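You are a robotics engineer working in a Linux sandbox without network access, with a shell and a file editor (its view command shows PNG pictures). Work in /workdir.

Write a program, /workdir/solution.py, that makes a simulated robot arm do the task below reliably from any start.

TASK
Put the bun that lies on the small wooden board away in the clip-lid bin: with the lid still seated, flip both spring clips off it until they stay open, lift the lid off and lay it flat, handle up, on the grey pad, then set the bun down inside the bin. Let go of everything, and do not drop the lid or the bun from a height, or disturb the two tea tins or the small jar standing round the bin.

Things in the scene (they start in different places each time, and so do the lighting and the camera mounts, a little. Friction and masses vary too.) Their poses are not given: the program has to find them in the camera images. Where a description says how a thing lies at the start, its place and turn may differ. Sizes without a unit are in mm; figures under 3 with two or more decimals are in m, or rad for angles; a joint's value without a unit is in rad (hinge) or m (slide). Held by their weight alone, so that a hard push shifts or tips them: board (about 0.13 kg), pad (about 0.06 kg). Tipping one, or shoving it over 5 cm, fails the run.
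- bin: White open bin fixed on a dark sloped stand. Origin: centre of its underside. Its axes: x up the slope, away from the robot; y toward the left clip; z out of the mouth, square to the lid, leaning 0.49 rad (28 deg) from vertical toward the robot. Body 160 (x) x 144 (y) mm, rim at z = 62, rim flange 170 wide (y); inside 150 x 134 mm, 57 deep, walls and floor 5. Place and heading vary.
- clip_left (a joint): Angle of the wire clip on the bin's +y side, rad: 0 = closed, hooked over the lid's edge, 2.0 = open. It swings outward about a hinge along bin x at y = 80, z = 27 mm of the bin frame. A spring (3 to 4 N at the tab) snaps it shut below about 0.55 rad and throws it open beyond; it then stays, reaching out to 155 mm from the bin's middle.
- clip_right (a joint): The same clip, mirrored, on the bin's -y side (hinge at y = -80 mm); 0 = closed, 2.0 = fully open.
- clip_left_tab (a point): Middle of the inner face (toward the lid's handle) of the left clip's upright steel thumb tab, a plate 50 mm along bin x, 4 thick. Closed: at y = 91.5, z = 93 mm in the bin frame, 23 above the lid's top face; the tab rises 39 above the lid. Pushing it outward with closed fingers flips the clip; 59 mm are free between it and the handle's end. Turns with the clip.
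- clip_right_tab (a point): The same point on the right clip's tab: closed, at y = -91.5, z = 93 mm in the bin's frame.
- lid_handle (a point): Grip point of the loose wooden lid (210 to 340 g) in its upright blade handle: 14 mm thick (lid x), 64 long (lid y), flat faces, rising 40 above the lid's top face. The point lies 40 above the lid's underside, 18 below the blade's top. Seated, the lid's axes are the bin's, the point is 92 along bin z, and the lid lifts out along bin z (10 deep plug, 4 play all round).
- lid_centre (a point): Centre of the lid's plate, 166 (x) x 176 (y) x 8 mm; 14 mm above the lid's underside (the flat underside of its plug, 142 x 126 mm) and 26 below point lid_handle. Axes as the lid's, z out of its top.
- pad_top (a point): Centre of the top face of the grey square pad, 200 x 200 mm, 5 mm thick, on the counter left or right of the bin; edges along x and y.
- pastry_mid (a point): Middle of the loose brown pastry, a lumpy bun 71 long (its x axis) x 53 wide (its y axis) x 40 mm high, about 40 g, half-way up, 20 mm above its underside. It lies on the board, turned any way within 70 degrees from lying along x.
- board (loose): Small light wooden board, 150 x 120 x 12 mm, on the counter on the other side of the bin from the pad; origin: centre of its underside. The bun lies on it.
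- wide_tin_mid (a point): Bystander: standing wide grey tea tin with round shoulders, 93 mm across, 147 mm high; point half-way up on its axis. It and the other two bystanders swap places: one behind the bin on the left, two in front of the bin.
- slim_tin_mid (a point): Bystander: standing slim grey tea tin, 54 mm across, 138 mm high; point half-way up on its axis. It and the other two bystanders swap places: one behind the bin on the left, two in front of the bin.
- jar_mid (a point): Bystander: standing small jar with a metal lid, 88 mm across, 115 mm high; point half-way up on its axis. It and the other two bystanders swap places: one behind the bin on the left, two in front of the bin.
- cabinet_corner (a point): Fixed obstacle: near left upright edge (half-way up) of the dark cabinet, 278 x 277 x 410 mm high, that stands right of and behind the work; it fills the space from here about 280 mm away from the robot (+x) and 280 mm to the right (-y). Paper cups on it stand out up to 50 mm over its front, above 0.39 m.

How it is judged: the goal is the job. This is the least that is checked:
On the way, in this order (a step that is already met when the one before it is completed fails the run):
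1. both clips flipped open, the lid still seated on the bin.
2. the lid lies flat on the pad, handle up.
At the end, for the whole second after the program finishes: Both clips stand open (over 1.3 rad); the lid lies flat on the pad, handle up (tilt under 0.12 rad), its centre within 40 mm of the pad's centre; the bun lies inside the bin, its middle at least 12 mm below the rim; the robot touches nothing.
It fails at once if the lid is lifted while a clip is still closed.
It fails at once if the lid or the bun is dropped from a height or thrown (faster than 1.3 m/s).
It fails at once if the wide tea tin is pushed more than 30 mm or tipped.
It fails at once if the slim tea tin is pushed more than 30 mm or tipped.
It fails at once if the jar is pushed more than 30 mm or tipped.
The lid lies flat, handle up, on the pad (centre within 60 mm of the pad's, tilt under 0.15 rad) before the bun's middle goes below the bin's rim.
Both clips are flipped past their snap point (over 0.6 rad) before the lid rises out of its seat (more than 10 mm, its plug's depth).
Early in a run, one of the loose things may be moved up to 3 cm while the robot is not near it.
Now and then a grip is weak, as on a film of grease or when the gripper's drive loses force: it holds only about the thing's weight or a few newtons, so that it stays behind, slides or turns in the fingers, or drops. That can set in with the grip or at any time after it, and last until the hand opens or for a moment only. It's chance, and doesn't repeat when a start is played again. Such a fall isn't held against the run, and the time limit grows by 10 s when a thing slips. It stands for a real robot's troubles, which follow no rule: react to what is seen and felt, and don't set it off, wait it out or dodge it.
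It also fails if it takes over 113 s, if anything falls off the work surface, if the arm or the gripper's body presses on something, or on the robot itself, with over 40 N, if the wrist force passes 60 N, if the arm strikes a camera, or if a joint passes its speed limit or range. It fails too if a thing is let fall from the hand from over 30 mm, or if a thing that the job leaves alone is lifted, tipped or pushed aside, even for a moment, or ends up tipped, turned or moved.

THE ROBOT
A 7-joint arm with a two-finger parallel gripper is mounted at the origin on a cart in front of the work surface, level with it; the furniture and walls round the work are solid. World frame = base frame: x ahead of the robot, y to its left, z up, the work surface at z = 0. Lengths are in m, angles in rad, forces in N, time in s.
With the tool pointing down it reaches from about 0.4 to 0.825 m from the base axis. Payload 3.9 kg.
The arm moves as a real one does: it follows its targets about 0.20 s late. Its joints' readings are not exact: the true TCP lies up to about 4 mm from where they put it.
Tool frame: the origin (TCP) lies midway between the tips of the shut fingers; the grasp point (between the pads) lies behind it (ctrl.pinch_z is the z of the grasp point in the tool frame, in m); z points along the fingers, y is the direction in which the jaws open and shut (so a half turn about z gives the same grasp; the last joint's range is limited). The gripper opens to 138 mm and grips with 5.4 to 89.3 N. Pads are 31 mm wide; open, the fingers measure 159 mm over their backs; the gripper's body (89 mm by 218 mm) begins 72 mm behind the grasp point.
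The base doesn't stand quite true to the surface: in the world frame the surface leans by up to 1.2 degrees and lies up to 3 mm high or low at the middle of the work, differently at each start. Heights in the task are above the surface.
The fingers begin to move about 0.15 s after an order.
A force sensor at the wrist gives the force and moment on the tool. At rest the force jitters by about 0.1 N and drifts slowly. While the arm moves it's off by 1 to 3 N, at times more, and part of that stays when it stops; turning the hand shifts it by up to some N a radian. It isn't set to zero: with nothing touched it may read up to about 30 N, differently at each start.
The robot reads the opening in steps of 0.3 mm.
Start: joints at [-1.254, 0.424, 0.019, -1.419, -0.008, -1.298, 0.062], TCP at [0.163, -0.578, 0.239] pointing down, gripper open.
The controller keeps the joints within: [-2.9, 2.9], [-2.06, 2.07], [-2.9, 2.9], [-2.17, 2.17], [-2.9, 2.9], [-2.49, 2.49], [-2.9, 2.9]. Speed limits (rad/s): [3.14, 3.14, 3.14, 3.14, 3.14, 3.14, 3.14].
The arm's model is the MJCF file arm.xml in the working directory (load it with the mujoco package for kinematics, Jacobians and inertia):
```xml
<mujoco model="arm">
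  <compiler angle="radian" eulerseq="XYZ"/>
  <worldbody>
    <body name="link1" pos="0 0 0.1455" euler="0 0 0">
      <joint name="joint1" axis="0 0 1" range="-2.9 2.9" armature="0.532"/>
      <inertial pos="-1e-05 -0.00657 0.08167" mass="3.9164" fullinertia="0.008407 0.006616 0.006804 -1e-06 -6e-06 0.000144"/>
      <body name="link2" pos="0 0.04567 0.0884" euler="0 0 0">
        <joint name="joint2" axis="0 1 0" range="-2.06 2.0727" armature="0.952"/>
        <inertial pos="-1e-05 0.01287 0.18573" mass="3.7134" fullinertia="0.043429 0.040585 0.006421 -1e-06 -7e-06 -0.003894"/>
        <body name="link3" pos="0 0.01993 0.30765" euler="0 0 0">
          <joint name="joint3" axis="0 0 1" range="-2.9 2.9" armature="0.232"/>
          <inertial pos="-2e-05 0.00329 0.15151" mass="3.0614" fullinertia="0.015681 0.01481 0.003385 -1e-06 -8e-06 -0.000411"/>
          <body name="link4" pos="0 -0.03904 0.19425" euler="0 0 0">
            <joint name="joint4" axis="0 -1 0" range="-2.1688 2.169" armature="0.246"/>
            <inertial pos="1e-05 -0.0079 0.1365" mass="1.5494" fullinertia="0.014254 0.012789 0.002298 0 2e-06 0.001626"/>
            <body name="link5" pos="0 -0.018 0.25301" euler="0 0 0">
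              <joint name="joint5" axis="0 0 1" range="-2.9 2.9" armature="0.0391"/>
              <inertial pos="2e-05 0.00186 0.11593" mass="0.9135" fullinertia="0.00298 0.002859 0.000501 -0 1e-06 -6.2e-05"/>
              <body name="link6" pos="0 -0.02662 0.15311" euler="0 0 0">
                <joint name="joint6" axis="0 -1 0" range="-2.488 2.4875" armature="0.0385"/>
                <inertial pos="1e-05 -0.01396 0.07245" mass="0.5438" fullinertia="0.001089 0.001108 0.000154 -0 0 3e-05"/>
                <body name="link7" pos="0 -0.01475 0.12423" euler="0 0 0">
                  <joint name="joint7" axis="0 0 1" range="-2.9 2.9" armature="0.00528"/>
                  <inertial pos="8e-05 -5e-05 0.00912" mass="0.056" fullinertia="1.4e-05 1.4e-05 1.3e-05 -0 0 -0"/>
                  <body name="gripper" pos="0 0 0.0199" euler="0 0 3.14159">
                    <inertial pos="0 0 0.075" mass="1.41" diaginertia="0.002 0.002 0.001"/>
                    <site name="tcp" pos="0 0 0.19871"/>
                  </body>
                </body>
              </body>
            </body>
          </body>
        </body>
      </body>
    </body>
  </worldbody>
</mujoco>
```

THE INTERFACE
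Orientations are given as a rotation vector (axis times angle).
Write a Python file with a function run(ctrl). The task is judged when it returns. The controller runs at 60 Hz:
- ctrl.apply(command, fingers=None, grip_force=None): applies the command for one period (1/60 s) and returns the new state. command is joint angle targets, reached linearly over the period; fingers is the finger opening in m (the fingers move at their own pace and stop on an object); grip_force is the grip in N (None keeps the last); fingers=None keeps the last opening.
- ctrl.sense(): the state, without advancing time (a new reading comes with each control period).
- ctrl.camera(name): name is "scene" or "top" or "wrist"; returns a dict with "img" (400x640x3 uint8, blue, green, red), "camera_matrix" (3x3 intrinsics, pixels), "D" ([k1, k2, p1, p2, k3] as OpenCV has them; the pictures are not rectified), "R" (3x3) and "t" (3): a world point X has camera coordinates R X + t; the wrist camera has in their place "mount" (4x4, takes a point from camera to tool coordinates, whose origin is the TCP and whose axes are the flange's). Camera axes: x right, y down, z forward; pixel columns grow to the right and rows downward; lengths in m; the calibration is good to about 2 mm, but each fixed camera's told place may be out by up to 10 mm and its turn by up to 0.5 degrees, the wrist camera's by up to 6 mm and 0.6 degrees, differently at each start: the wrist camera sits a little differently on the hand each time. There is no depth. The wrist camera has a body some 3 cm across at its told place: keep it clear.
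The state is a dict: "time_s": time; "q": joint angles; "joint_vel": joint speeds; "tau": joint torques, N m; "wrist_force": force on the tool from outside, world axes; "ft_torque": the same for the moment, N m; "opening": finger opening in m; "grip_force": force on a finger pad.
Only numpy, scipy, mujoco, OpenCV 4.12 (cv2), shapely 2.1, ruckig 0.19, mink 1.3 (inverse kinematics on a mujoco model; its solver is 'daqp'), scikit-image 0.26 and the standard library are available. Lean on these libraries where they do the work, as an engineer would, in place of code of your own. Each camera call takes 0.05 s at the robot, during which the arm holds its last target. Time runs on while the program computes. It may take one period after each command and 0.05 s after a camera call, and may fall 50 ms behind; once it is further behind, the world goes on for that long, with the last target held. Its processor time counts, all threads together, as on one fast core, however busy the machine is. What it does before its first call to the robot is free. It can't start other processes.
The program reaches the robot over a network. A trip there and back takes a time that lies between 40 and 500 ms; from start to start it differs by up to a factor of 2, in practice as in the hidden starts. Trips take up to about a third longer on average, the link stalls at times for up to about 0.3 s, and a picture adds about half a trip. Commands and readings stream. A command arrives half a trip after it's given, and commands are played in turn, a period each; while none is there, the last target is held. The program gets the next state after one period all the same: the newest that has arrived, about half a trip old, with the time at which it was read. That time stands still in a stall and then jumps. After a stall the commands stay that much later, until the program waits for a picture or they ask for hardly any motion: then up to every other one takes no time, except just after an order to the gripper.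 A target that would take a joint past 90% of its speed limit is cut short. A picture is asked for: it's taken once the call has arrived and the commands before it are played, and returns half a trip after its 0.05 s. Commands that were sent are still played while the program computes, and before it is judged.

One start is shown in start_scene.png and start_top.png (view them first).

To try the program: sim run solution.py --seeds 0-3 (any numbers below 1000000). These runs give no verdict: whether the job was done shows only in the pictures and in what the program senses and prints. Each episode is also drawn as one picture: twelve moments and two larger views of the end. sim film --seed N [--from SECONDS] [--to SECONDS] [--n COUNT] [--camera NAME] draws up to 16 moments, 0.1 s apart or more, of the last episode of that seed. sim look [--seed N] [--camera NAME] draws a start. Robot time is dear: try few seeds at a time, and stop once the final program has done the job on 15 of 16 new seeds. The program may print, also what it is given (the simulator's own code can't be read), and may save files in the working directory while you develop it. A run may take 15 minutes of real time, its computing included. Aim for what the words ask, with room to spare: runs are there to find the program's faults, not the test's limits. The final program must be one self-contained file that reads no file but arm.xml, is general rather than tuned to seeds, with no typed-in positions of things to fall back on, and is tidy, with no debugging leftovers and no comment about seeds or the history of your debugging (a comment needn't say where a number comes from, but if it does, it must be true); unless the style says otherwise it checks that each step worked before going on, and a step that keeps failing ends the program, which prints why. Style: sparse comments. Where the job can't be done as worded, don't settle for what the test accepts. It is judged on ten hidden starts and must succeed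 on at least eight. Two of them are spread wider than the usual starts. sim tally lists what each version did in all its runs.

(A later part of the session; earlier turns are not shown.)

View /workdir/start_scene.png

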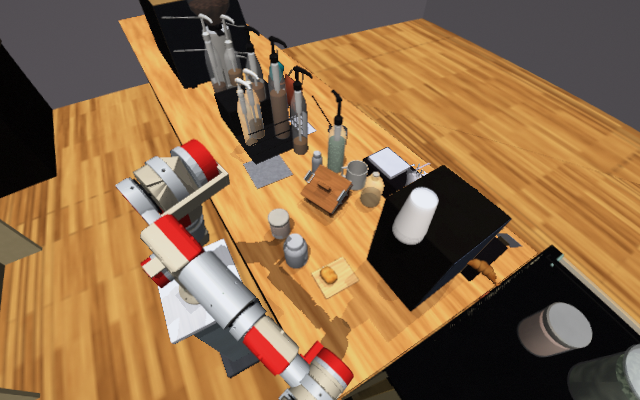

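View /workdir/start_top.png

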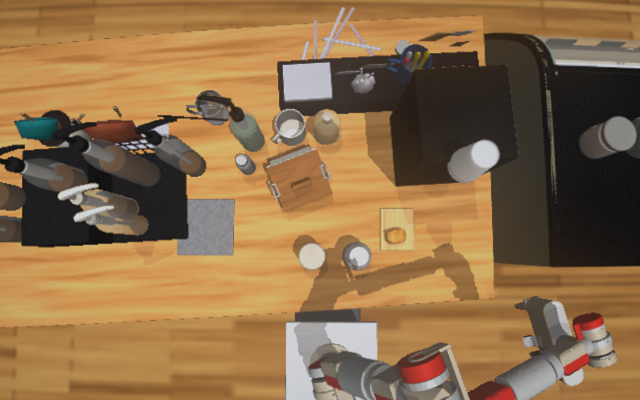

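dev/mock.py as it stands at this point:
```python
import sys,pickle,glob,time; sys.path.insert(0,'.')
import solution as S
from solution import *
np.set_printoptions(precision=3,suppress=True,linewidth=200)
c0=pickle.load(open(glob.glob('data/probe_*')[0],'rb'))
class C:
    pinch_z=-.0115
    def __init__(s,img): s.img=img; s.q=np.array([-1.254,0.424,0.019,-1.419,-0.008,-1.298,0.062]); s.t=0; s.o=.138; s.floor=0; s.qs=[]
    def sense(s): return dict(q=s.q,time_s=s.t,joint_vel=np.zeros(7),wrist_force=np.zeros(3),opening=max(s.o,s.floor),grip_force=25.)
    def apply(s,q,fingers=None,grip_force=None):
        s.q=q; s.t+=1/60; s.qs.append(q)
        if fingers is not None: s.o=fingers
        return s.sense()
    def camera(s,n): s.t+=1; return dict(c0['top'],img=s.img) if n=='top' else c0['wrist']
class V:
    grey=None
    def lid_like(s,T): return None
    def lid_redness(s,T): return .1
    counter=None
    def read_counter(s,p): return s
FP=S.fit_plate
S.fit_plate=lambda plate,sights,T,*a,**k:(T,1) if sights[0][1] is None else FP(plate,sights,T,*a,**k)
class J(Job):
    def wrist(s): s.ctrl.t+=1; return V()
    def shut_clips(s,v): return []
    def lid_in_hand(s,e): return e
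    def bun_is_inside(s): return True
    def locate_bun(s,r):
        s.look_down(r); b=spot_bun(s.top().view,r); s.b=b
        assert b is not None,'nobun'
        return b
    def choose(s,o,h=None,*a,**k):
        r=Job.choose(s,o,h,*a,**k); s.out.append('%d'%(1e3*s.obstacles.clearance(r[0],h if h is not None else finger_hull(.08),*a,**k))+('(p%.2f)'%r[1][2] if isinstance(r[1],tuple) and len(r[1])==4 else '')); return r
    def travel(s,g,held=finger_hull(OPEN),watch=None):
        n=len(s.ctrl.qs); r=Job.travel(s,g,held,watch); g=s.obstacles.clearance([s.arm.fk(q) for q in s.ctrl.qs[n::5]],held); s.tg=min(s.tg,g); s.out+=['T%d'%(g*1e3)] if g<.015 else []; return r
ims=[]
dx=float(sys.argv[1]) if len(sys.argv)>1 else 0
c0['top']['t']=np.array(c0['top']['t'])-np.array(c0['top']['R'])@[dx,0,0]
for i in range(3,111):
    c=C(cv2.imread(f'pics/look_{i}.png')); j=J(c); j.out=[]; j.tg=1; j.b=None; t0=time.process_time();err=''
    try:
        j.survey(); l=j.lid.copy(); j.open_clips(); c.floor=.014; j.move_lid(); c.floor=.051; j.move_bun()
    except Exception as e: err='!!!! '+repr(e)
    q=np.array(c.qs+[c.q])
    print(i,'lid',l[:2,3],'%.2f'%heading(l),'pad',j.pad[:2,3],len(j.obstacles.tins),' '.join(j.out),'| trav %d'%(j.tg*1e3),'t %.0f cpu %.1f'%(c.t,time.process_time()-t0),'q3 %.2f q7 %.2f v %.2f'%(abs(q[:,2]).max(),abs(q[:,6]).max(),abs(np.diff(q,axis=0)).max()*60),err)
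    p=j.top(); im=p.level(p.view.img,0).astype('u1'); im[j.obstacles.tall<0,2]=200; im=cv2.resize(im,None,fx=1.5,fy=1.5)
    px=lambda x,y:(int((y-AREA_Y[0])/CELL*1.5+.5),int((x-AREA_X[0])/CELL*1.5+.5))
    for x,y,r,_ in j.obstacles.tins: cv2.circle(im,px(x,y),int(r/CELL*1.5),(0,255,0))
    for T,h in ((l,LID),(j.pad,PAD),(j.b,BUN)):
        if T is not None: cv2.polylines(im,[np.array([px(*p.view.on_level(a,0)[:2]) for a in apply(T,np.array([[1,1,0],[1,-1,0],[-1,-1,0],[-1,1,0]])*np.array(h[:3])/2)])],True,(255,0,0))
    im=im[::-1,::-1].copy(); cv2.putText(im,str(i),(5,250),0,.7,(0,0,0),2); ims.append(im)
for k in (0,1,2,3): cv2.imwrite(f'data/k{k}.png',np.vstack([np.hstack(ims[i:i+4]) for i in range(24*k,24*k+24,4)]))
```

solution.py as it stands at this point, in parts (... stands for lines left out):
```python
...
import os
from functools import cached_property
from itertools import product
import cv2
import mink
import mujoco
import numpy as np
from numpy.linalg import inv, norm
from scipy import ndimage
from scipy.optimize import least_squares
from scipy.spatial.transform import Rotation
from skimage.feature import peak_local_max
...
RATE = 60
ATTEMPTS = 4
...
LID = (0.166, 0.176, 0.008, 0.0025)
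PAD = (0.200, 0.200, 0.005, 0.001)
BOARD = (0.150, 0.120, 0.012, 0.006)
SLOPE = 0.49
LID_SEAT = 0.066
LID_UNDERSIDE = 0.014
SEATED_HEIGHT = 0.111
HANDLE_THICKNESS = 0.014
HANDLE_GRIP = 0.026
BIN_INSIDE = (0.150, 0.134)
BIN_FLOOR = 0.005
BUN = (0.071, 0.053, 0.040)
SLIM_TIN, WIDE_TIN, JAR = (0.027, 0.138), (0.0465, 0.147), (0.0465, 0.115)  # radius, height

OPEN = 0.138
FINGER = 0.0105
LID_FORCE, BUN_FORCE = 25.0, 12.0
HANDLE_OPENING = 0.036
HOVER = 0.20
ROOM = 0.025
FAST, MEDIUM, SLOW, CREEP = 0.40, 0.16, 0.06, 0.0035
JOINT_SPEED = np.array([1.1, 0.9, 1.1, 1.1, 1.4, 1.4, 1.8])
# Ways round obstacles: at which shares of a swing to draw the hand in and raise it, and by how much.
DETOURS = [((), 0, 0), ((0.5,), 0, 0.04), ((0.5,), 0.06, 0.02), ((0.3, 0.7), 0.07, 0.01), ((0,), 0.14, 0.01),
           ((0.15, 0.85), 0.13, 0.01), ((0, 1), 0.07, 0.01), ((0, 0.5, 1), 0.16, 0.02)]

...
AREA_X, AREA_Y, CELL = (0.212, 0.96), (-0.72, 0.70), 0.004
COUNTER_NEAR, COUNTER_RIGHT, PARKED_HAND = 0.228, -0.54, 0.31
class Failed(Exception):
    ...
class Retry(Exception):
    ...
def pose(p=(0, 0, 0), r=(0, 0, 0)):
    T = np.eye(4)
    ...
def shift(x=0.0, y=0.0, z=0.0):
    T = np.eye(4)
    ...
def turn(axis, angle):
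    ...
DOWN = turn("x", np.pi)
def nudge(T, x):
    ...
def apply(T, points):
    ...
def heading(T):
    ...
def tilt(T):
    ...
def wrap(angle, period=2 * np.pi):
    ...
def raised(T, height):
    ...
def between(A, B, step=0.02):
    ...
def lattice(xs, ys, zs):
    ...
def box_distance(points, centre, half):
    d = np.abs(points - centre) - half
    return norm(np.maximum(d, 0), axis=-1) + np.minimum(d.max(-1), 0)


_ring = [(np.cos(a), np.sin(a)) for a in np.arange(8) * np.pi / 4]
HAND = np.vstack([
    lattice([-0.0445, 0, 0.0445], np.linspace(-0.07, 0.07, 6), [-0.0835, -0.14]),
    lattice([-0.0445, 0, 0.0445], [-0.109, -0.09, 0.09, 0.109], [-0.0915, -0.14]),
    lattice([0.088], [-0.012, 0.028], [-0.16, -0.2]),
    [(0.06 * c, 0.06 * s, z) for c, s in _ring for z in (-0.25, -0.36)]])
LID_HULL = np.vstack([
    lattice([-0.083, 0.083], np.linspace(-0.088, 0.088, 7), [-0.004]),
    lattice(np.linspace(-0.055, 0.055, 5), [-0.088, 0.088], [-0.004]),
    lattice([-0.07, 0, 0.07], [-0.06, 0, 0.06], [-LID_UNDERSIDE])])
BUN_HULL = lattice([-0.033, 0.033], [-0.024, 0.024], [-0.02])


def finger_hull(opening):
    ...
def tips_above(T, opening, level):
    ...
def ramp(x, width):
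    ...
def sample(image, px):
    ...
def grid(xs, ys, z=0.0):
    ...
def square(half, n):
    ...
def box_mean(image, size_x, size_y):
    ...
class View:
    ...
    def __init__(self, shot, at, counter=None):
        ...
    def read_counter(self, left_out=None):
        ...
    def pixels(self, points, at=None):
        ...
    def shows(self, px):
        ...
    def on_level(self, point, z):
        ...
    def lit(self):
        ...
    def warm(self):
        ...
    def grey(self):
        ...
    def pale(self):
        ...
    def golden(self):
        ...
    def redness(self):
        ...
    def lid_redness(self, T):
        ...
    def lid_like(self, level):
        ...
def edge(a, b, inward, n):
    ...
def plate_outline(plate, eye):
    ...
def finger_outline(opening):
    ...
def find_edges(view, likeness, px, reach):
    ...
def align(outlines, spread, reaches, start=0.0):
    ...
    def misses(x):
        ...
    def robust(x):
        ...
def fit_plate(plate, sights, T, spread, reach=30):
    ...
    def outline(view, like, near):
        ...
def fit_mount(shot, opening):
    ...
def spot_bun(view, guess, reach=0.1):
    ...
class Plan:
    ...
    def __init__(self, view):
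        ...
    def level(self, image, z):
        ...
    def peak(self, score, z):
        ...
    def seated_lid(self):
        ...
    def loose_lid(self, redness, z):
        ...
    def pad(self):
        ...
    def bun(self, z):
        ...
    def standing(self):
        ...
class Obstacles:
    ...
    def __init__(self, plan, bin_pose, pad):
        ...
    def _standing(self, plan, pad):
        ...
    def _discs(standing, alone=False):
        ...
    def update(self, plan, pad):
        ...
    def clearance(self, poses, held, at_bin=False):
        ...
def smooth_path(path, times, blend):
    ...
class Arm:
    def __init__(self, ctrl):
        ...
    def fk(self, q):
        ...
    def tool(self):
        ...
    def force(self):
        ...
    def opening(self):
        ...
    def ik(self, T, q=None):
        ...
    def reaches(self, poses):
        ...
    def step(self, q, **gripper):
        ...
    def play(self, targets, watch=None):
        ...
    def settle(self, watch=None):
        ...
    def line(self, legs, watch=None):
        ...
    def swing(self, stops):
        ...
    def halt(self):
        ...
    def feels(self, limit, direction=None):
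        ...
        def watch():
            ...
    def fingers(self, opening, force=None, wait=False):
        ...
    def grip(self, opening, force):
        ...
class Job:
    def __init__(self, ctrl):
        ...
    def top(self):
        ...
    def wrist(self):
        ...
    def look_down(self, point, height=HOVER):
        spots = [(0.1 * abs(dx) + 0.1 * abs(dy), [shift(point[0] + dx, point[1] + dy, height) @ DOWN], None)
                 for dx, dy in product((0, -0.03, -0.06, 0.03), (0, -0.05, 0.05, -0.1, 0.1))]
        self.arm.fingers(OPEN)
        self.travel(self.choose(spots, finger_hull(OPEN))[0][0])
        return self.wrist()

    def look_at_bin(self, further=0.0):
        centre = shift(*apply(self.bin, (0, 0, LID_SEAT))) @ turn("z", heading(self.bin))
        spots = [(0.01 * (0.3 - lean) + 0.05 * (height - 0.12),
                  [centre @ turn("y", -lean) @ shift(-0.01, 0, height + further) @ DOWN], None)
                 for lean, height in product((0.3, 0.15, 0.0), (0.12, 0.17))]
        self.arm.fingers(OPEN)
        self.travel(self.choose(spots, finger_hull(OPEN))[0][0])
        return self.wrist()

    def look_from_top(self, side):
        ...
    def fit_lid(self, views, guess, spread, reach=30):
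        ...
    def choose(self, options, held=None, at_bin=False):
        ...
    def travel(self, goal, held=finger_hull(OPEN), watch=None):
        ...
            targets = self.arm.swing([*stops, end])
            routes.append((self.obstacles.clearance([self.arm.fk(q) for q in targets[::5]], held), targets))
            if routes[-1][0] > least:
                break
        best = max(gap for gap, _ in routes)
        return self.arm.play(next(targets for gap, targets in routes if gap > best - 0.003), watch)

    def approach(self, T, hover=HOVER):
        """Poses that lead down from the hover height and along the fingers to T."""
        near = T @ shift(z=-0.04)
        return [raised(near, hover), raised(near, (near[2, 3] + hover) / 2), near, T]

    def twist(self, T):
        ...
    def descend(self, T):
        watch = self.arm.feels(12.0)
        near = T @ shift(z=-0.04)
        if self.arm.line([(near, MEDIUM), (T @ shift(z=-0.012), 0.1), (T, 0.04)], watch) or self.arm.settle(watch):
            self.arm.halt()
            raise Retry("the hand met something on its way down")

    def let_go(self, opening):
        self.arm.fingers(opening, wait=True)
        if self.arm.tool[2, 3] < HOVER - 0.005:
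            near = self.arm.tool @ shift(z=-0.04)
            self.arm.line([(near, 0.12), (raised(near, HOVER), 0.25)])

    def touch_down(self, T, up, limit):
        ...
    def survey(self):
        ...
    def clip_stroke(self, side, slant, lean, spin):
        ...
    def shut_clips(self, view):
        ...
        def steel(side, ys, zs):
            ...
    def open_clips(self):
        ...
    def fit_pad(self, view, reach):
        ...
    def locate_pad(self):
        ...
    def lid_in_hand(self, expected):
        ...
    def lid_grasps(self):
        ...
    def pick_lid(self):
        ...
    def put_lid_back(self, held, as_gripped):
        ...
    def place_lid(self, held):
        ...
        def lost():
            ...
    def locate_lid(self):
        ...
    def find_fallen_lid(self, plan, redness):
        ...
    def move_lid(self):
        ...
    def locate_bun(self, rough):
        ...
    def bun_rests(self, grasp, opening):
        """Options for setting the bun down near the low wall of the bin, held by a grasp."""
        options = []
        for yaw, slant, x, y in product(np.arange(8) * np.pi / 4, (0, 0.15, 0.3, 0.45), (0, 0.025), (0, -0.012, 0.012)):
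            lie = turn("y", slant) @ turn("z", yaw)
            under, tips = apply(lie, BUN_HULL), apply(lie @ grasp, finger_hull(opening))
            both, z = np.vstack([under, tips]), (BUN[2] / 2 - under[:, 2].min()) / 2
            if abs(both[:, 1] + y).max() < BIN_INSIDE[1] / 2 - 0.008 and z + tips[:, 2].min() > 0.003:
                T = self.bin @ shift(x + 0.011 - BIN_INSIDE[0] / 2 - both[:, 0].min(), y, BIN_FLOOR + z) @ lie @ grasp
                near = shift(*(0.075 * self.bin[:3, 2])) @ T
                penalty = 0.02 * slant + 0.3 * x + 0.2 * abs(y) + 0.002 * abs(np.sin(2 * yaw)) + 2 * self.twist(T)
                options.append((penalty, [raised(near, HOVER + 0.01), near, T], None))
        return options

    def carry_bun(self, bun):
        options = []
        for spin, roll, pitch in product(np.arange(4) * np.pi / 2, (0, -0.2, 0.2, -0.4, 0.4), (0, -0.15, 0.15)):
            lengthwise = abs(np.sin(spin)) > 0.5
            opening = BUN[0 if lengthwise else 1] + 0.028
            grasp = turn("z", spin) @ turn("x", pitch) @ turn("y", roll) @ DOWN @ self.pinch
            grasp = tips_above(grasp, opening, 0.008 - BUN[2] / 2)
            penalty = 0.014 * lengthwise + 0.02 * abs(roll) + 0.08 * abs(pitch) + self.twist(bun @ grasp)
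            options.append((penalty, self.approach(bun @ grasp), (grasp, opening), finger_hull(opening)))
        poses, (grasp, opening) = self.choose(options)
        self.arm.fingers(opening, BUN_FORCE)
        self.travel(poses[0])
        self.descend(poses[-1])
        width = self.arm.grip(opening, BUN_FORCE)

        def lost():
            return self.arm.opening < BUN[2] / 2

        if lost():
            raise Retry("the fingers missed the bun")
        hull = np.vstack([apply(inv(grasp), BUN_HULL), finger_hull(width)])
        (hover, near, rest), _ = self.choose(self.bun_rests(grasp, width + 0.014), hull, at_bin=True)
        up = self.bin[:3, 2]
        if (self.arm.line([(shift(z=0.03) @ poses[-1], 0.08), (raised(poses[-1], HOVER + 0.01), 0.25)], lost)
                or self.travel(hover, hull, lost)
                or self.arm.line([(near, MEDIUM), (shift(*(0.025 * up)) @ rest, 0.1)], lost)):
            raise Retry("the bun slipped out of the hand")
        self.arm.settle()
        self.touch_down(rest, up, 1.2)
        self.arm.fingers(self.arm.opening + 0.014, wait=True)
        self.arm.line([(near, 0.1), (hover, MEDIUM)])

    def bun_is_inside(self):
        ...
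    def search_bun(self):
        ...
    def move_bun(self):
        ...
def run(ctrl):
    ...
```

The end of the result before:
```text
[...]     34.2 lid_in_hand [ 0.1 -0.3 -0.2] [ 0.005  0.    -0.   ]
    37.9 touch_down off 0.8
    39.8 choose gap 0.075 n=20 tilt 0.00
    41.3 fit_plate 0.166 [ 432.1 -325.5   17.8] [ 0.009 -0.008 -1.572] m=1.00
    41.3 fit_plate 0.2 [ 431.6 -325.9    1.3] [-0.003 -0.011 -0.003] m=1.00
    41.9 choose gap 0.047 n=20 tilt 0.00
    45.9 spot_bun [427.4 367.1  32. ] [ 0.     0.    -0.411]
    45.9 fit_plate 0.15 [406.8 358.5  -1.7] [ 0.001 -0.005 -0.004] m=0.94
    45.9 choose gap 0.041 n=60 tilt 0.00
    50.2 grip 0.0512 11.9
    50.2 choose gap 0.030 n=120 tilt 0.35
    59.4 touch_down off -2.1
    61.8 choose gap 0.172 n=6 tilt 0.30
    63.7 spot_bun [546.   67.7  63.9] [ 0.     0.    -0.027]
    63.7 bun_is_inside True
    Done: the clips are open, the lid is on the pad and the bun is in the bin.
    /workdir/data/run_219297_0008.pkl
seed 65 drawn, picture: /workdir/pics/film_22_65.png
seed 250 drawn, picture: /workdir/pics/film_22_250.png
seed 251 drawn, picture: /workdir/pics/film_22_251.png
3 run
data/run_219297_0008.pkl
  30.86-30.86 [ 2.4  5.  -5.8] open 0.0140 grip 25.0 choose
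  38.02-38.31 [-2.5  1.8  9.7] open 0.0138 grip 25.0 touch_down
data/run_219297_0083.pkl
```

```bash
cd /workdir && sim film --seed 250 --from 45.5 --to 48.6 --n 8; sim film --seed 250 --from 45.5 --to 48.6 --n 4 --camera top; sim look --seed 250 --camera top; sim look --seed 250 --camera scene; ls -t pics | head -5
```

View /workdir/pics/film_22_250.png

```text
picture: /workdir/pics/part_0_250.png
picture: /workdir/pics/part_1_250.png
picture: /workdir/pics/look_111.png
picture: /workdir/pics/look_112.png
look_112.png
look_111.png
part_1_250.png
part_0_250.png
film_22_251.png
```

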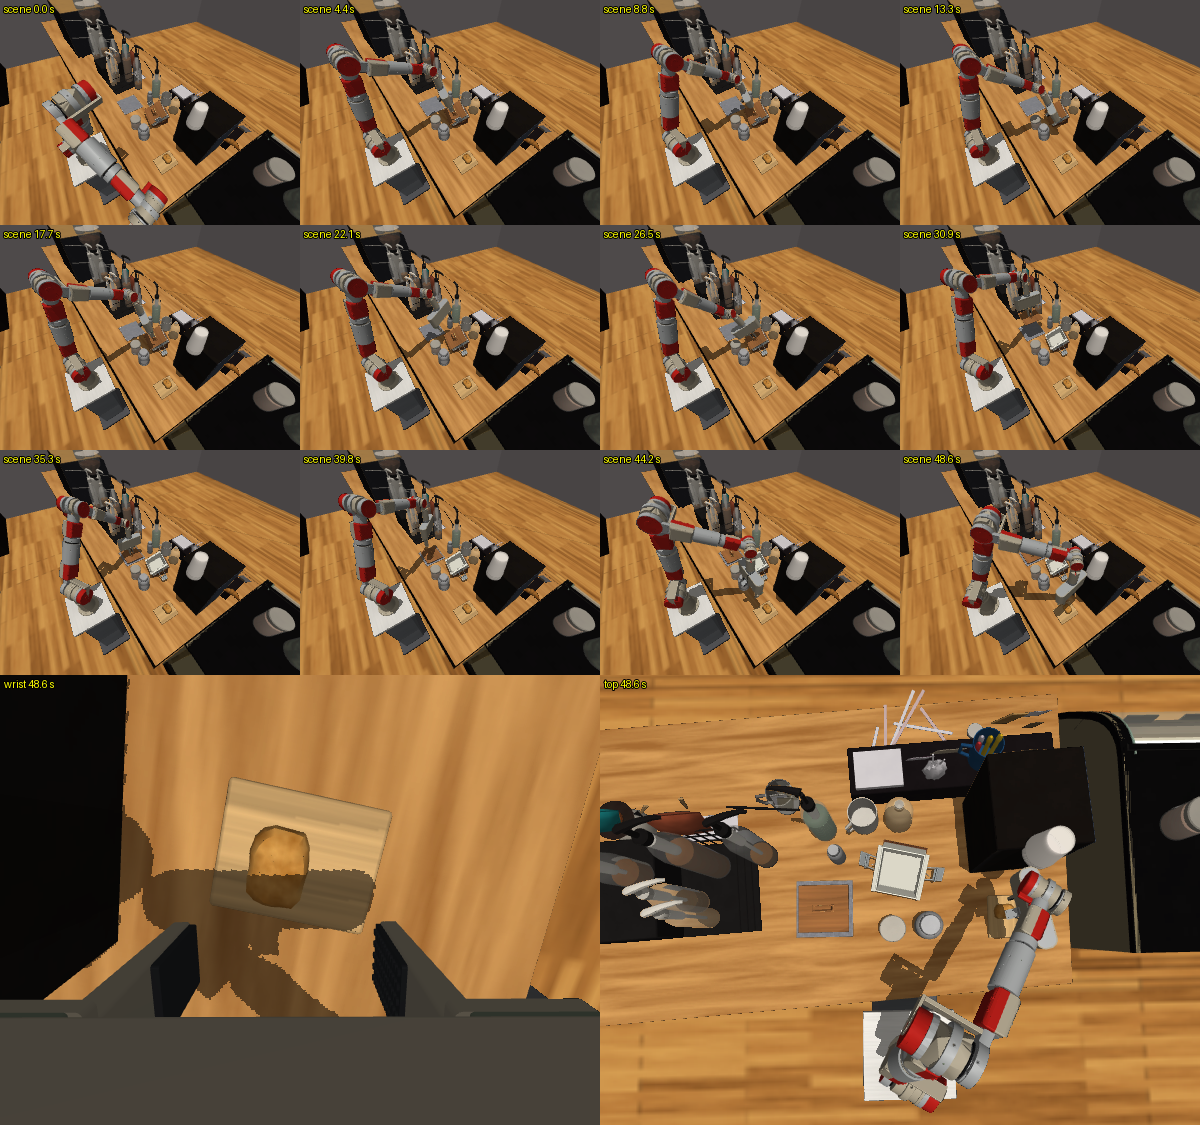

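View /workdir/pics/part_0_250.png

View /workdir/pics/part_1_250.png

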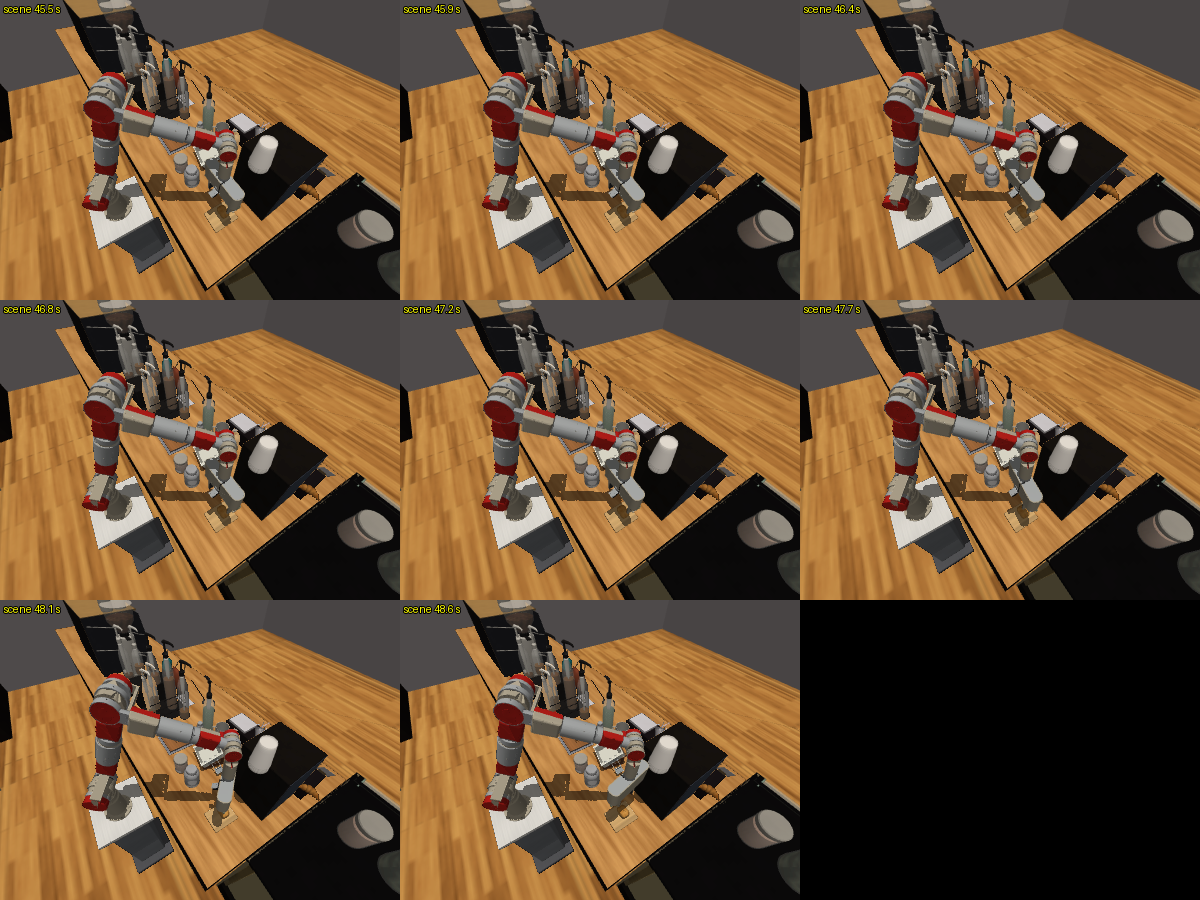

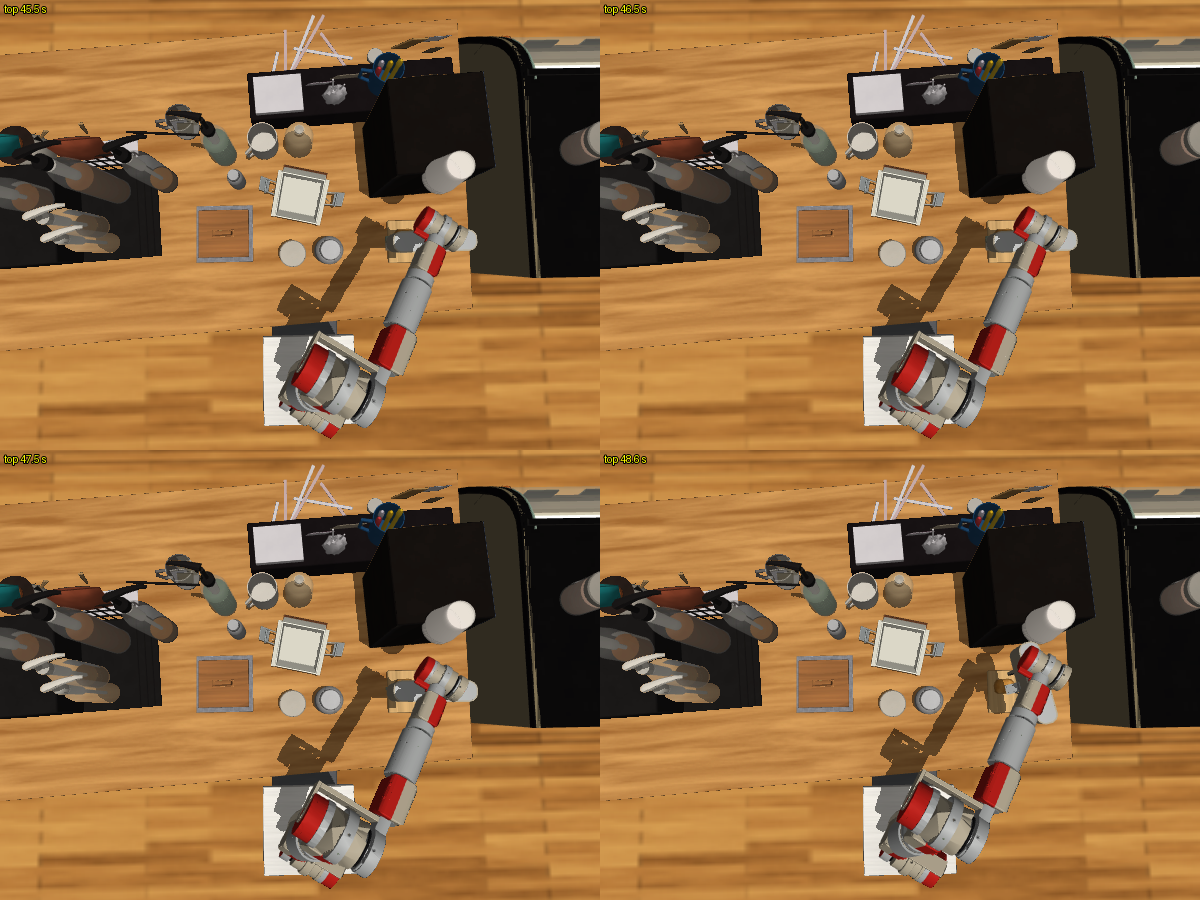

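```bash
cd /workdir && cp solution.py dev/before_cup.py && python - <<'E'
exec(open('dev/ed.py').read())
rep('_ring = [','LID_HULL =','''_ring = [(np.cos(a), np.sin(a)) for a in np.arange(12) * np.pi / 6]
# Points on the gripper's body, its camera and the wrist, in the tool frame.
HAND = np.vstack([
    lattice([-0.0445, 0, 0.0445], np.linspace(-0.07, 0.07, 6), [-0.0835, -0.14]),
    lattice([-0.0445, 0, 0.0445], [-0.109, -0.09, 0.09, 0.109], [-0.0915, -0.14, -0.2]),
    lattice([0.088], [-0.012, 0.028], [-0.16, -0.2]),
    [(r * c, r * s, z) for c, s in _ring for r, z in ((0.05, -0.25), (0.08, -0.34))]])
''')
rep('    def approach(self','    def twist','''    def approach(self, T):
        """Poses that lead down from just under the hover height and along the fingers to T."""
        near = T @ shift(z=-0.04)
        return [raised(near, LOW_HOVER), raised(near, (near[2, 3] + LOW_HOVER) / 2), near, T]

    def hover(self, T, held):
        """A pose at the hover height over T, set back from whatever overhangs it."""
        spots = [(0.05 * np.hypot(dx, dy), [shift(dx, dy) @ raised(T, HOVER)], None)
                 for dx, dy in product((0, -0.03, -0.06), (0, -0.04, 0.04))]
        return self.choose(spots, held, at_bin=True)[0][0]

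''')
sub("HOVER = 0.20\n","HOVER, LOW_HOVER = 0.205, 0.15\n")
sub('''        near = T @ shift(z=-0.04)
        if self.arm.line([(near, MEDIUM), (T @ shift(z=-0.012), 0.1), (T, 0.04)], watch) or self.arm.settle(watch):
''','''        low, _, near, _ = self.approach(T)
        legs = [(low, MEDIUM), (near, MEDIUM), (T @ shift(z=-0.012), 0.1), (T, 0.04)]
        if self.arm.line(legs, watch) or self.arm.settle(watch):
''')
sub('''            near = self.arm.tool @ shift(z=-0.04)
            self.arm.line([(near, 0.12), (raised(near, HOVER), 0.25)])
''','''            low, _, near, _ = self.approach(self.arm.tool)
            self.arm.line([(near, 0.12), (low, 0.25), (self.hover(low, finger_hull(opening)), 0.25)])
''')
sub('''        self.arm.fingers(OPEN)
        self.travel(poses[0])
        lid, match''','''        self.arm.fingers(OPEN)
        self.travel(self.hover(poses[0], finger_hull(OPEN)))
        lid, match''')
sub('''        self.arm.fingers(opening, BUN_FORCE)
        self.travel(poses[0])
''','''        self.arm.fingers(opening, BUN_FORCE)
        self.travel(self.hover(poses[0], finger_hull(opening)))
''')
sub('''        if (self.arm.line([(shift(z=0.03) @ poses[-1], 0.08), (raised(poses[-1], HOVER + 0.01), 0.25)], lost)
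                or self.travel(hover, hull, lost)
''','''        rise = [(shift(z=0.03) @ poses[-1], 0.08), (poses[0], 0.25), (self.hover(poses[0], hull), 0.25)]
        if (self.arm.line(rise, lost) or self.travel(hover, hull, lost)
''')
sub("[raised(near, HOVER + 0.01), near, T]","[raised(near, HOVER), near, T]")
save()
s=open('dev/mock.py').read()
s=s.replace("range(3,111)","range(3,112)")
# also check every straight move
s=s.replace("ims=[]","""L=Arm.line
def line(s,legs,watch=None):
    n=len(s.ctrl.qs); r=L(s,legs,watch); g=j.obstacles.clearance([s.fk(q) for q in s.ctrl.qs[n::5]],finger_hull(.04),True); j.out+=['L%d'%(g*1e3)] if g<.012 else []; return r
Arm.line=line
ims=[]""")
s=s.replace("s.out.append('%d'","(len(o)!=9 or r[0] is not o[0][1]) and s.out.append(('H' if len(o)==9 else '')+'%d'")
open('dev/mock.py','w').write(s)
E
python dev/mock.py > data/mock.txt; grep -E '[TL]-?[0-9]|!!!|H' data/mock.txt | cut -c1-220
```

```text
6 lid [0.549 0.123] -0.16 pad [0.36  0.444] 3 119 34 119 45 21(p0.00) 13 T11 H43 50 98 94 29 | trav 11 t 65 cpu 0.8 q3 0.25 q7 2.35 v 1.80 
7 lid [0.599 0.121] -0.12 pad [ 0.468 -0.22 ] 3 119 46 119 41 23(p0.00) 20 H51 41 45 40 H43 27 H43 | trav 20 t 65 cpu 0.8 q3 0.02 q7 2.53 v 1.80 
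8 lid [0.599 0.164] -0.20 pad [ 0.444 -0.22 ] 3 118 52 118 81 50(p0.00) 33 81 28 27 H28 L6 27 H28 L5 | trav 28 t 65 cpu 0.9 q3 0.02 q7 2.31 v 1.80 
9 lid [0.55  0.106] 0.26 pad [ 0.412 -0.276] 3 120 83 120 94 24(p0.00) 72 94 26 30 H37 L2 33 H37 L10 | trav 25 t 64 cpu 0.9 q3 0.17 q7 2.07 v 1.80 
10 lid [0.632 0.036] 0.20 pad [ 0.44  -0.292] 3 111 25 113 61 32(p0.00) 40 L2 T2 61 44 21 H45 27 H45 | trav 2 t 65 cpu 0.9 q3 0.02 q7 2.38 v 1.80 
11 lid [0.595 0.04 ] -0.27 pad [ 0.428 -0.26 ] 3 120 49 120 86 30(p0.00) 38 86 27 21 H31 L6 24 H31 L3 | trav 24 t 64 cpu 1.0 q3 0.02 q7 1.58 v 1.55 
12 lid [ 0.607 -0.016] -0.24 pad [0.46  0.348] 3 107 T12 35 105 26 57(p0.00) 55 26 36 36 H33 28 H33 | trav 12 t 65 cpu 1.0 q3 0.02 q7 2.45 v 1.80 
13 lid [0.477 0.098] -0.29 pad [ 0.344 -0.292] 3 120 18 L1 L1 120 93 85(p0.00) 55 93 29 51 H37 25 H37 | trav 25 t 65 cpu 1.1 q3 0.53 q7 2.61 v 1.80 
14 lid [ 0.555 -0.011] -0.18 pad [0.408 0.308] 3 119 77 119 59 32(p0.00) 99 59 67 47 H58 27 H58 | trav 27 t 64 cpu 1.0 q3 0.38 q7 2.28 v 1.80 
17 lid [0.643 0.011] -0.12 pad [ 0.512 -0.332] 3 106 31 108 28 80(p0.00) 21 L-7 T-7 H51 40 22 39 25 | trav -7 t 68 cpu 1.1 q3 0.02 q7 2.61 v 1.80 
19 lid [0.6   0.119] -0.31 pad [0.46 0.4 ] 3 120 55 120 52 78(p0.00) 5 L5 T5 L5 L6 L6 H46 L6 26 24 21 H44 L6 34 H44 L8 | trav 5 t 65 cpu 0.9 q3 0.02 q7 2.31 v 1.80 
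20 lid [0.612 0.062] -0.34 pad [ 0.48  -0.316] 3 119 11 L-1 L-1 119 29 75(p0.00) 29 29 59 48 34 | trav 15 t 65 cpu 0.9 q3 0.02 q7 1.76 v 1.80 
21 lid [0.613 0.09 ] 0.03 pad [0.492 0.428] 3 119 66 119 53 30(p0.00) 9 T10 L9 L10 L10 H50 L10 27 50 70 29 | trav 10 t 64 cpu 0.9 q3 0.02 q7 2.31 v 1.80 
22 lid [ 0.548 -0.02 ] -0.34 pad [ 0.392 -0.324] 3 119 T9 83 119 54 28(p0.00) 54 54 77 84 29 | trav 9 t 64 cpu 0.9 q3 0.50 q7 1.21 v 1.76 
24 lid [ 0.533 -0.021] -0.32 pad [ 0.36  -0.384] 3 120 69 120 35 45(p0.00) 56 35 105 27 16 L7 L7 | trav 32 t 64 cpu 0.9 q3 0.58 q7 2.19 v 1.80 
28 lid [ 0.532 -0.079] -0.17 pad [0.38  0.292] 3 112 68 112 110 75(p0.00) 58 L2 T2 110 67 50 29 | trav 2 t 64 cpu 0.9 q3 0.54 q7 2.29 v 1.80 
29 lid [0.639 0.099] -0.35 pad [0.464 0.404] 3 113 21 L2 L2 112 42 33(p0.00) 25 L-5 T-7 54 25 32 34 | trav -7 t 64 cpu 0.9 q3 0.02 q7 1.64 v 1.80 
30 lid [ 0.483 -0.025] -0.06 pad [0.324 0.288] 3 119 46 119 101 62(p0.08) 68 101 63 46 H49 23 H49 | trav 26 t 63 cpu 1.4 q3 0.60 q7 1.48 v 1.63 
31 lid [0.603 0.037] 0.05 pad [ 0.48  -0.244] 3 119 44 119 29 28(p0.00) 20 H50 41 47 83 29 | trav 20 t 64 cpu 1.2 q3 0.02 q7 1.83 v 1.80 
32 lid [ 0.537 -0.046] -0.02 pad [ 0.396 -0.312] 3 119 60 119 73 31(p0.00) 61 73 81 67 22 L9 L11 L9 | trav 28 t 64 cpu 1.1 q3 0.36 q7 2.17 v 1.80 
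33 lid [0.56  0.153] -0.14 pad [ 0.44  -0.172] 3 120 82 120 62 21(p0.00) 42 62 -9 T-9 21 H31 T-11 L11 16 H31 L7 L7 | trav -11 t 64 cpu 1.2 q3 0.02 q7 2.58 v 1.80 
34 lid [0.6   0.062] -0.19 pad [0.444 0.38 ] 3 120 83 120 68 33(p0.00) 21 L4 T3 H26 42 48 32 H26 L10 25 H26 L9 | trav 3 t 65 cpu 1.2 q3 0.02 q7 2.63 v 1.80 
35 lid [0.533 0.051] 0.14 pad [0.416 0.38 ] 3 118 70 118 43 32(p0.00) 33 43 113 82 20 L9 L9 L10 | trav 29 t 64 cpu 1.1 q3 0.38 q7 2.37 v 1.80 
36 lid [0.607 0.079] 0.35 pad [0.492 0.452] 3 120 49 120 48 57(p0.00) 1 T1 L1 L2 L2 H42 L2 22 48 29 H30 25 H30 | trav 1 t 64 cpu 1.2 q3 0.02 q7 2.34 v 1.80 
39 lid [0.572 0.08 ] 0.11 pad [0.428 0.44 ] 3 120 83 120 28 50(p0.00) -7 T-7 L-7 L-7 L-7 H30 L-7 52 106 53 25 | trav -7 t 64 cpu 1.0 q3 0.05 q7 2.41 v 1.80 
40 lid [0.525 0.108] -0.12 pad [ 0.4   -0.248] 3 117 24 L11 L10 117 122 80(p0.00) 41 122 30 34 21 | trav 25 t 64 cpu 1.0 q3 0.59 q7 2.35 v 1.80 
43 lid [0.486 0.004] 0.12 pad [0.316 0.352] 3 119 T6 24 119 76 65(p0.00) 49 76 109 94 23 | trav 6 t 64 cpu 1.1 q3 0.57 q7 1.45 v 1.73 
44 lid [ 0.506 -0.079] 0.27 pad [ 0.384 -0.368] 3 118 23 L5 L5 119 37 29(p0.00) 62 37 96 94 23 L7 L7 | trav 33 t 64 cpu 1.0 q3 0.51 q7 2.23 v 1.80 
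48 lid [0.615 0.051] -0.28 pad [ 0.48  -0.316] 3 119 55 119 45 21(p0.00) 45 45 55 39 H39 29 H39 | trav 20 t 64 cpu 1.1 q3 0.02 q7 1.70 v 1.41 
50 lid [0.569 0.096] 0.07 pad [ 0.432 -0.236] 3 119 64 119 57 30(p0.00) 31 57 36 35 H40 25 H40 | trav 19 t 64 cpu 1.2 q3 0.08 q7 1.41 v 1.80 
53 lid [0.601 0.024] -0.38 pad [0.432 0.36 ] 3 120 25 L6 L6 120 20 69(p0.00) 41 20 41 62 34 | trav 20 t 65 cpu 0.8 q3 0.16 q7 1.71 v 1.80 
55 lid [0.611 0.076] 0.05 pad [ 0.5   -0.264] 3 120 56 120 28 83(p0.00) 13 L5 T5 H43 43 28 24 H27 L5 27 H27 L4 | trav 5 t 64 cpu 0.8 q3 0.02 q7 2.39 v 1.79 
56 lid [0.622 0.018] -0.20 pad [ 0.472 -0.376] 3 99 62 113 39 56(p0.00) 21 H38 39 108 21 29 | trav 20 t 65 cpu 0.8 q3 0.02 q7 2.22 v 1.80 
57 lid [0.601 0.041] 0.19 pad [0.444 0.408] 3 100 32 104 69 29(p0.00) 22 H29 31 57 64 25 | trav 22 t 64 cpu 0.8 q3 0.02 q7 2.38 v 1.80 
58 lid [ 0.591 -0.039] -0.13 pad [0.424 0.284] 3 100 51 100 66 29(p0.00) 65 66 30 39 H35 29 H35 | trav 26 t 65 cpu 0.8 q3 0.02 q7 2.23 v 1.80 
59 lid [0.57  0.111] -0.26 pad [ 0.428 -0.216] 3 120 46 120 81 30(p0.00) 45 81 27 24 H31 L-2 29 H31 L5 | trav 27 t 63 cpu 0.8 q3 0.02 q7 1.38 v 1.49 
61 lid [0.543 0.042] 0.39 pad [0.408 0.424] 3 119 68 119 50 31(p0.00) 22 H37 29 109 94 26 | trav 22 t 64 cpu 0.8 q3 0.02 q7 2.46 v 1.80 
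62 lid [0.61  0.019] 0.18 pad [ 0.488 -0.32 ] 3 118 25 118 36 57(p0.00) 36 36 50 29 H40 30 H40 | trav 30 t 63 cpu 0.8 q3 0.02 q7 2.01 v 1.71 
63 lid [0.514 0.104] -0.16 pad [0.384 0.396] 3 119 13 L0 L0 119 30 29(p0.00) 47 30 141 58 29 | trav 26 t 65 cpu 0.9 q3 0.50 q7 2.32 v 1.80 
64 lid [0.627 0.038] 0.00 pad [0.48  0.352] 3 120 36 120 54 85(p0.00) 33 L1 T0 54 27 30 H49 L11 27 H49 | trav 0 t 65 cpu 0.9 q3 0.02 q7 2.37 v 1.80 
65 lid [ 0.514 -0.003] -0.15 pad [ 0.348 -0.32 ] 3 120 61 120 105 33(p0.08) 100 105 58 42 21 L9 L10 L10 | trav 18 t 64 cpu 0.9 q3 0.52 q7 1.60 v 1.71 
67 lid [0.596 0.079] 0.12 pad [0.428 0.416] 3 120 76 120 44 29(p0.00) 7 T7 L7 L7 L7 H43 L7 68 78 88 29 | trav 7 t 64 cpu 0.9 q3 0.02 q7 2.37 v 1.80 
68 lid [0.609 0.011] -0.16 pad [0.46  0.384] 3 119 51 119 60 75(p0.00) 15 T12 H25 34 42 47 29 | trav 12 t 64 cpu 0.9 q3 0.02 q7 2.39 v 1.80 
69 lid [0.484 0.052] 0.07 pad [ 0.348 -0.26 ] 3 120 T3 83 120 125 46(p0.08) 80 125 52 89 23 | trav 3 t 65 cpu 1.0 q3 0.59 q7 2.36 v 1.80 
70 lid [0.567 0.102] 0.20 pad [0.396 0.448] 3 120 83 120 49 31(p0.00) 18 H35 26 79 57 29 | trav 18 t 64 cpu 0.8 q3 0.02 q7 2.51 v 1.80 
71 lid [ 0.523 -0.015] 0.34 pad [ 0.372 -0.36 ] 3 105 14 L11 L4 103 63 72(p0.00) 42 63 93 94 26 | trav 25 t 64 cpu 0.8 q3 0.37 q7 2.58 v 1.80 
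72 lid [0.604 0.117] 0.10 pad [0.488 0.432] 3 120 73 120 48 36(p0.00) 1 T2 L1 L2 L2 H42 L2 22 72 63 29 | trav 2 t 63 cpu 1.0 q3 0.02 q7 2.32 v 1.80 
73 lid [0.511 0.045] -0.33 pad [ 0.344 -0.224] 3 119 49 119 157 20(p0.00) 57 157 36 36 H48 29 H48 | trav 26 t 64 cpu 0.9 q3 0.58 q7 1.13 v 1.67 
74 lid [0.555 0.053] 0.38 pad [0.432 0.436] 3 110 41 108 56 27(p0.00) 19 H25 30 78 84 27 | trav 19 t 64 cpu 0.8 q3 0.02 q7 2.44 v 1.80 
75 lid [0.517 0.025] 0.13 pad [ 0.372 -0.292] 3 118 24 L11 L10 118 131 28(p0.00) 107 131 45 25 H29 29 H29 | trav 29 t 64 cpu 1.1 q3 0.55 q7 2.23 v 1.80 
76 lid [0.617 0.012] 0.12 pad [0.516 0.36 ] 3 63 57 62 20 67(p0.00) 35 T14 20 50 25 H27 L2 30 H27 L6 | trav 14 t 66 cpu 1.2 q3 0.02 q7 2.23 v 1.80 
79 lid [ 0.636 -0.044] 0.26 pad [0.504 0.276] 3 11 T11 16 T6 9 T9 100 T9 69(p0.00) 59 L11 T11 100 34 39 H43 25 H43 | trav 6 t 65 cpu 1.1 q3 0.02 q7 2.34 v 1.80 
80 lid [0.463 0.02 ] -0.38 pad [0.28  0.396] 3 118 T5 77 118 85 62(p0.00) 32 85 93 94 23 | trav 5 t 65 cpu 1.3 q3 0.53 q7 1.02 v 1.80 
81 lid [0.516 0.088] 0.09 pad [ 0.344 -0.184] 3 119 73 119 137 22(p0.00) 66 137 34 23 H27 L2 25 H27 L3 | trav 18 t 64 cpu 1.2 q3 0.49 q7 2.27 v 1.80 
84 lid [ 0.554 -0.002] 0.14 pad [0.404 0.392] 3 119 79 119 29 28(p0.00) 22 H37 29 129 56 29 | trav 22 t 65 cpu 1.1 q3 0.15 q7 2.44 v 1.80 
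85 lid [0.601 0.157] 0.28 pad [ 0.424 -0.192] 3 120 T6 63 120 50 20(p0.00) 29 L-4 T-4 50 -11 T-10 32 H38 T-12 43 H38 | trav -12 t 65 cpu 1.2 q3 0.02 q7 1.93 v 1.80 
87 lid [0.639 0.055] -0.13 pad [0.496 0.412] 3 120 70 120 56 21(p0.00) 9 T10 L9 L10 L10 H50 L10 30 43 23 H23 L5 29 H23 L9 | trav 10 t 65 cpu 1.2 q3 0.02 q7 2.39 v 1.80 
89 lid [0.458 0.014] 0.12 pad [ 0.34  -0.312] 3 117 77 117 93 64(p0.08) 30 H27 93 98 94 23 | trav 18 t 65 cpu 1.5 q3 0.39 q7 2.48 v 1.80 
92 lid [0.615 0.001] -0.18 pad [0.484 0.308] 3 114 73 114 97 24(p0.00) 66 97 28 38 H40 30 H40 | trav 28 t 65 cpu 1.1 q3 0.02 q7 2.43 v 1.80 
95 lid [0.56 0.05] -0.38 pad [ 0.444 -0.28 ] 3 120 58 120 65 21(p0.00) 58 65 30 27 H33 L0 36 H33 L7 | trav 26 t 63 cpu 0.9 q3 0.18 q7 1.54 v 1.68 
107 lid [0.585 0.032] -0.05 pad [ 0.38  -0.216] 3 117 T11 43 117 98 76(p0.00) 72 98 32 50 H37 29 H37 | trav 11 t 63 cpu 0.8 q3 0.02 q7 1.41 v 1.40 
108 lid [0.599 0.115] 0.21 pad [0.42  0.464] 3 120 83 120 11 T11 30(p0.00) T10 | trav 10 t 29 cpu 0.6 q3 0.02 q7 1.71 v 0.99 !!!! Failed('no pose for the hand is both free and within reach')
110 lid [0.489 0.07 ] -0.14 pad [ 0.336 -0.276] 3 118 T10 53 118 133 25(p0.08) 39 133 43 38 23 | trav 10 t 64 cpu 1.1 q3 0.51 q7 1.06 v 1.78 
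111 lid [0.632 0.041] -0.21 pad [0.524 0.332] 3 120 57 120 44 42(p0.00) 62 T14 44 37 28 H39 L11 24 H39 | trav 14 t 65 cpu 0.9 q3 0.02 q7 2.50 v 1.80
```

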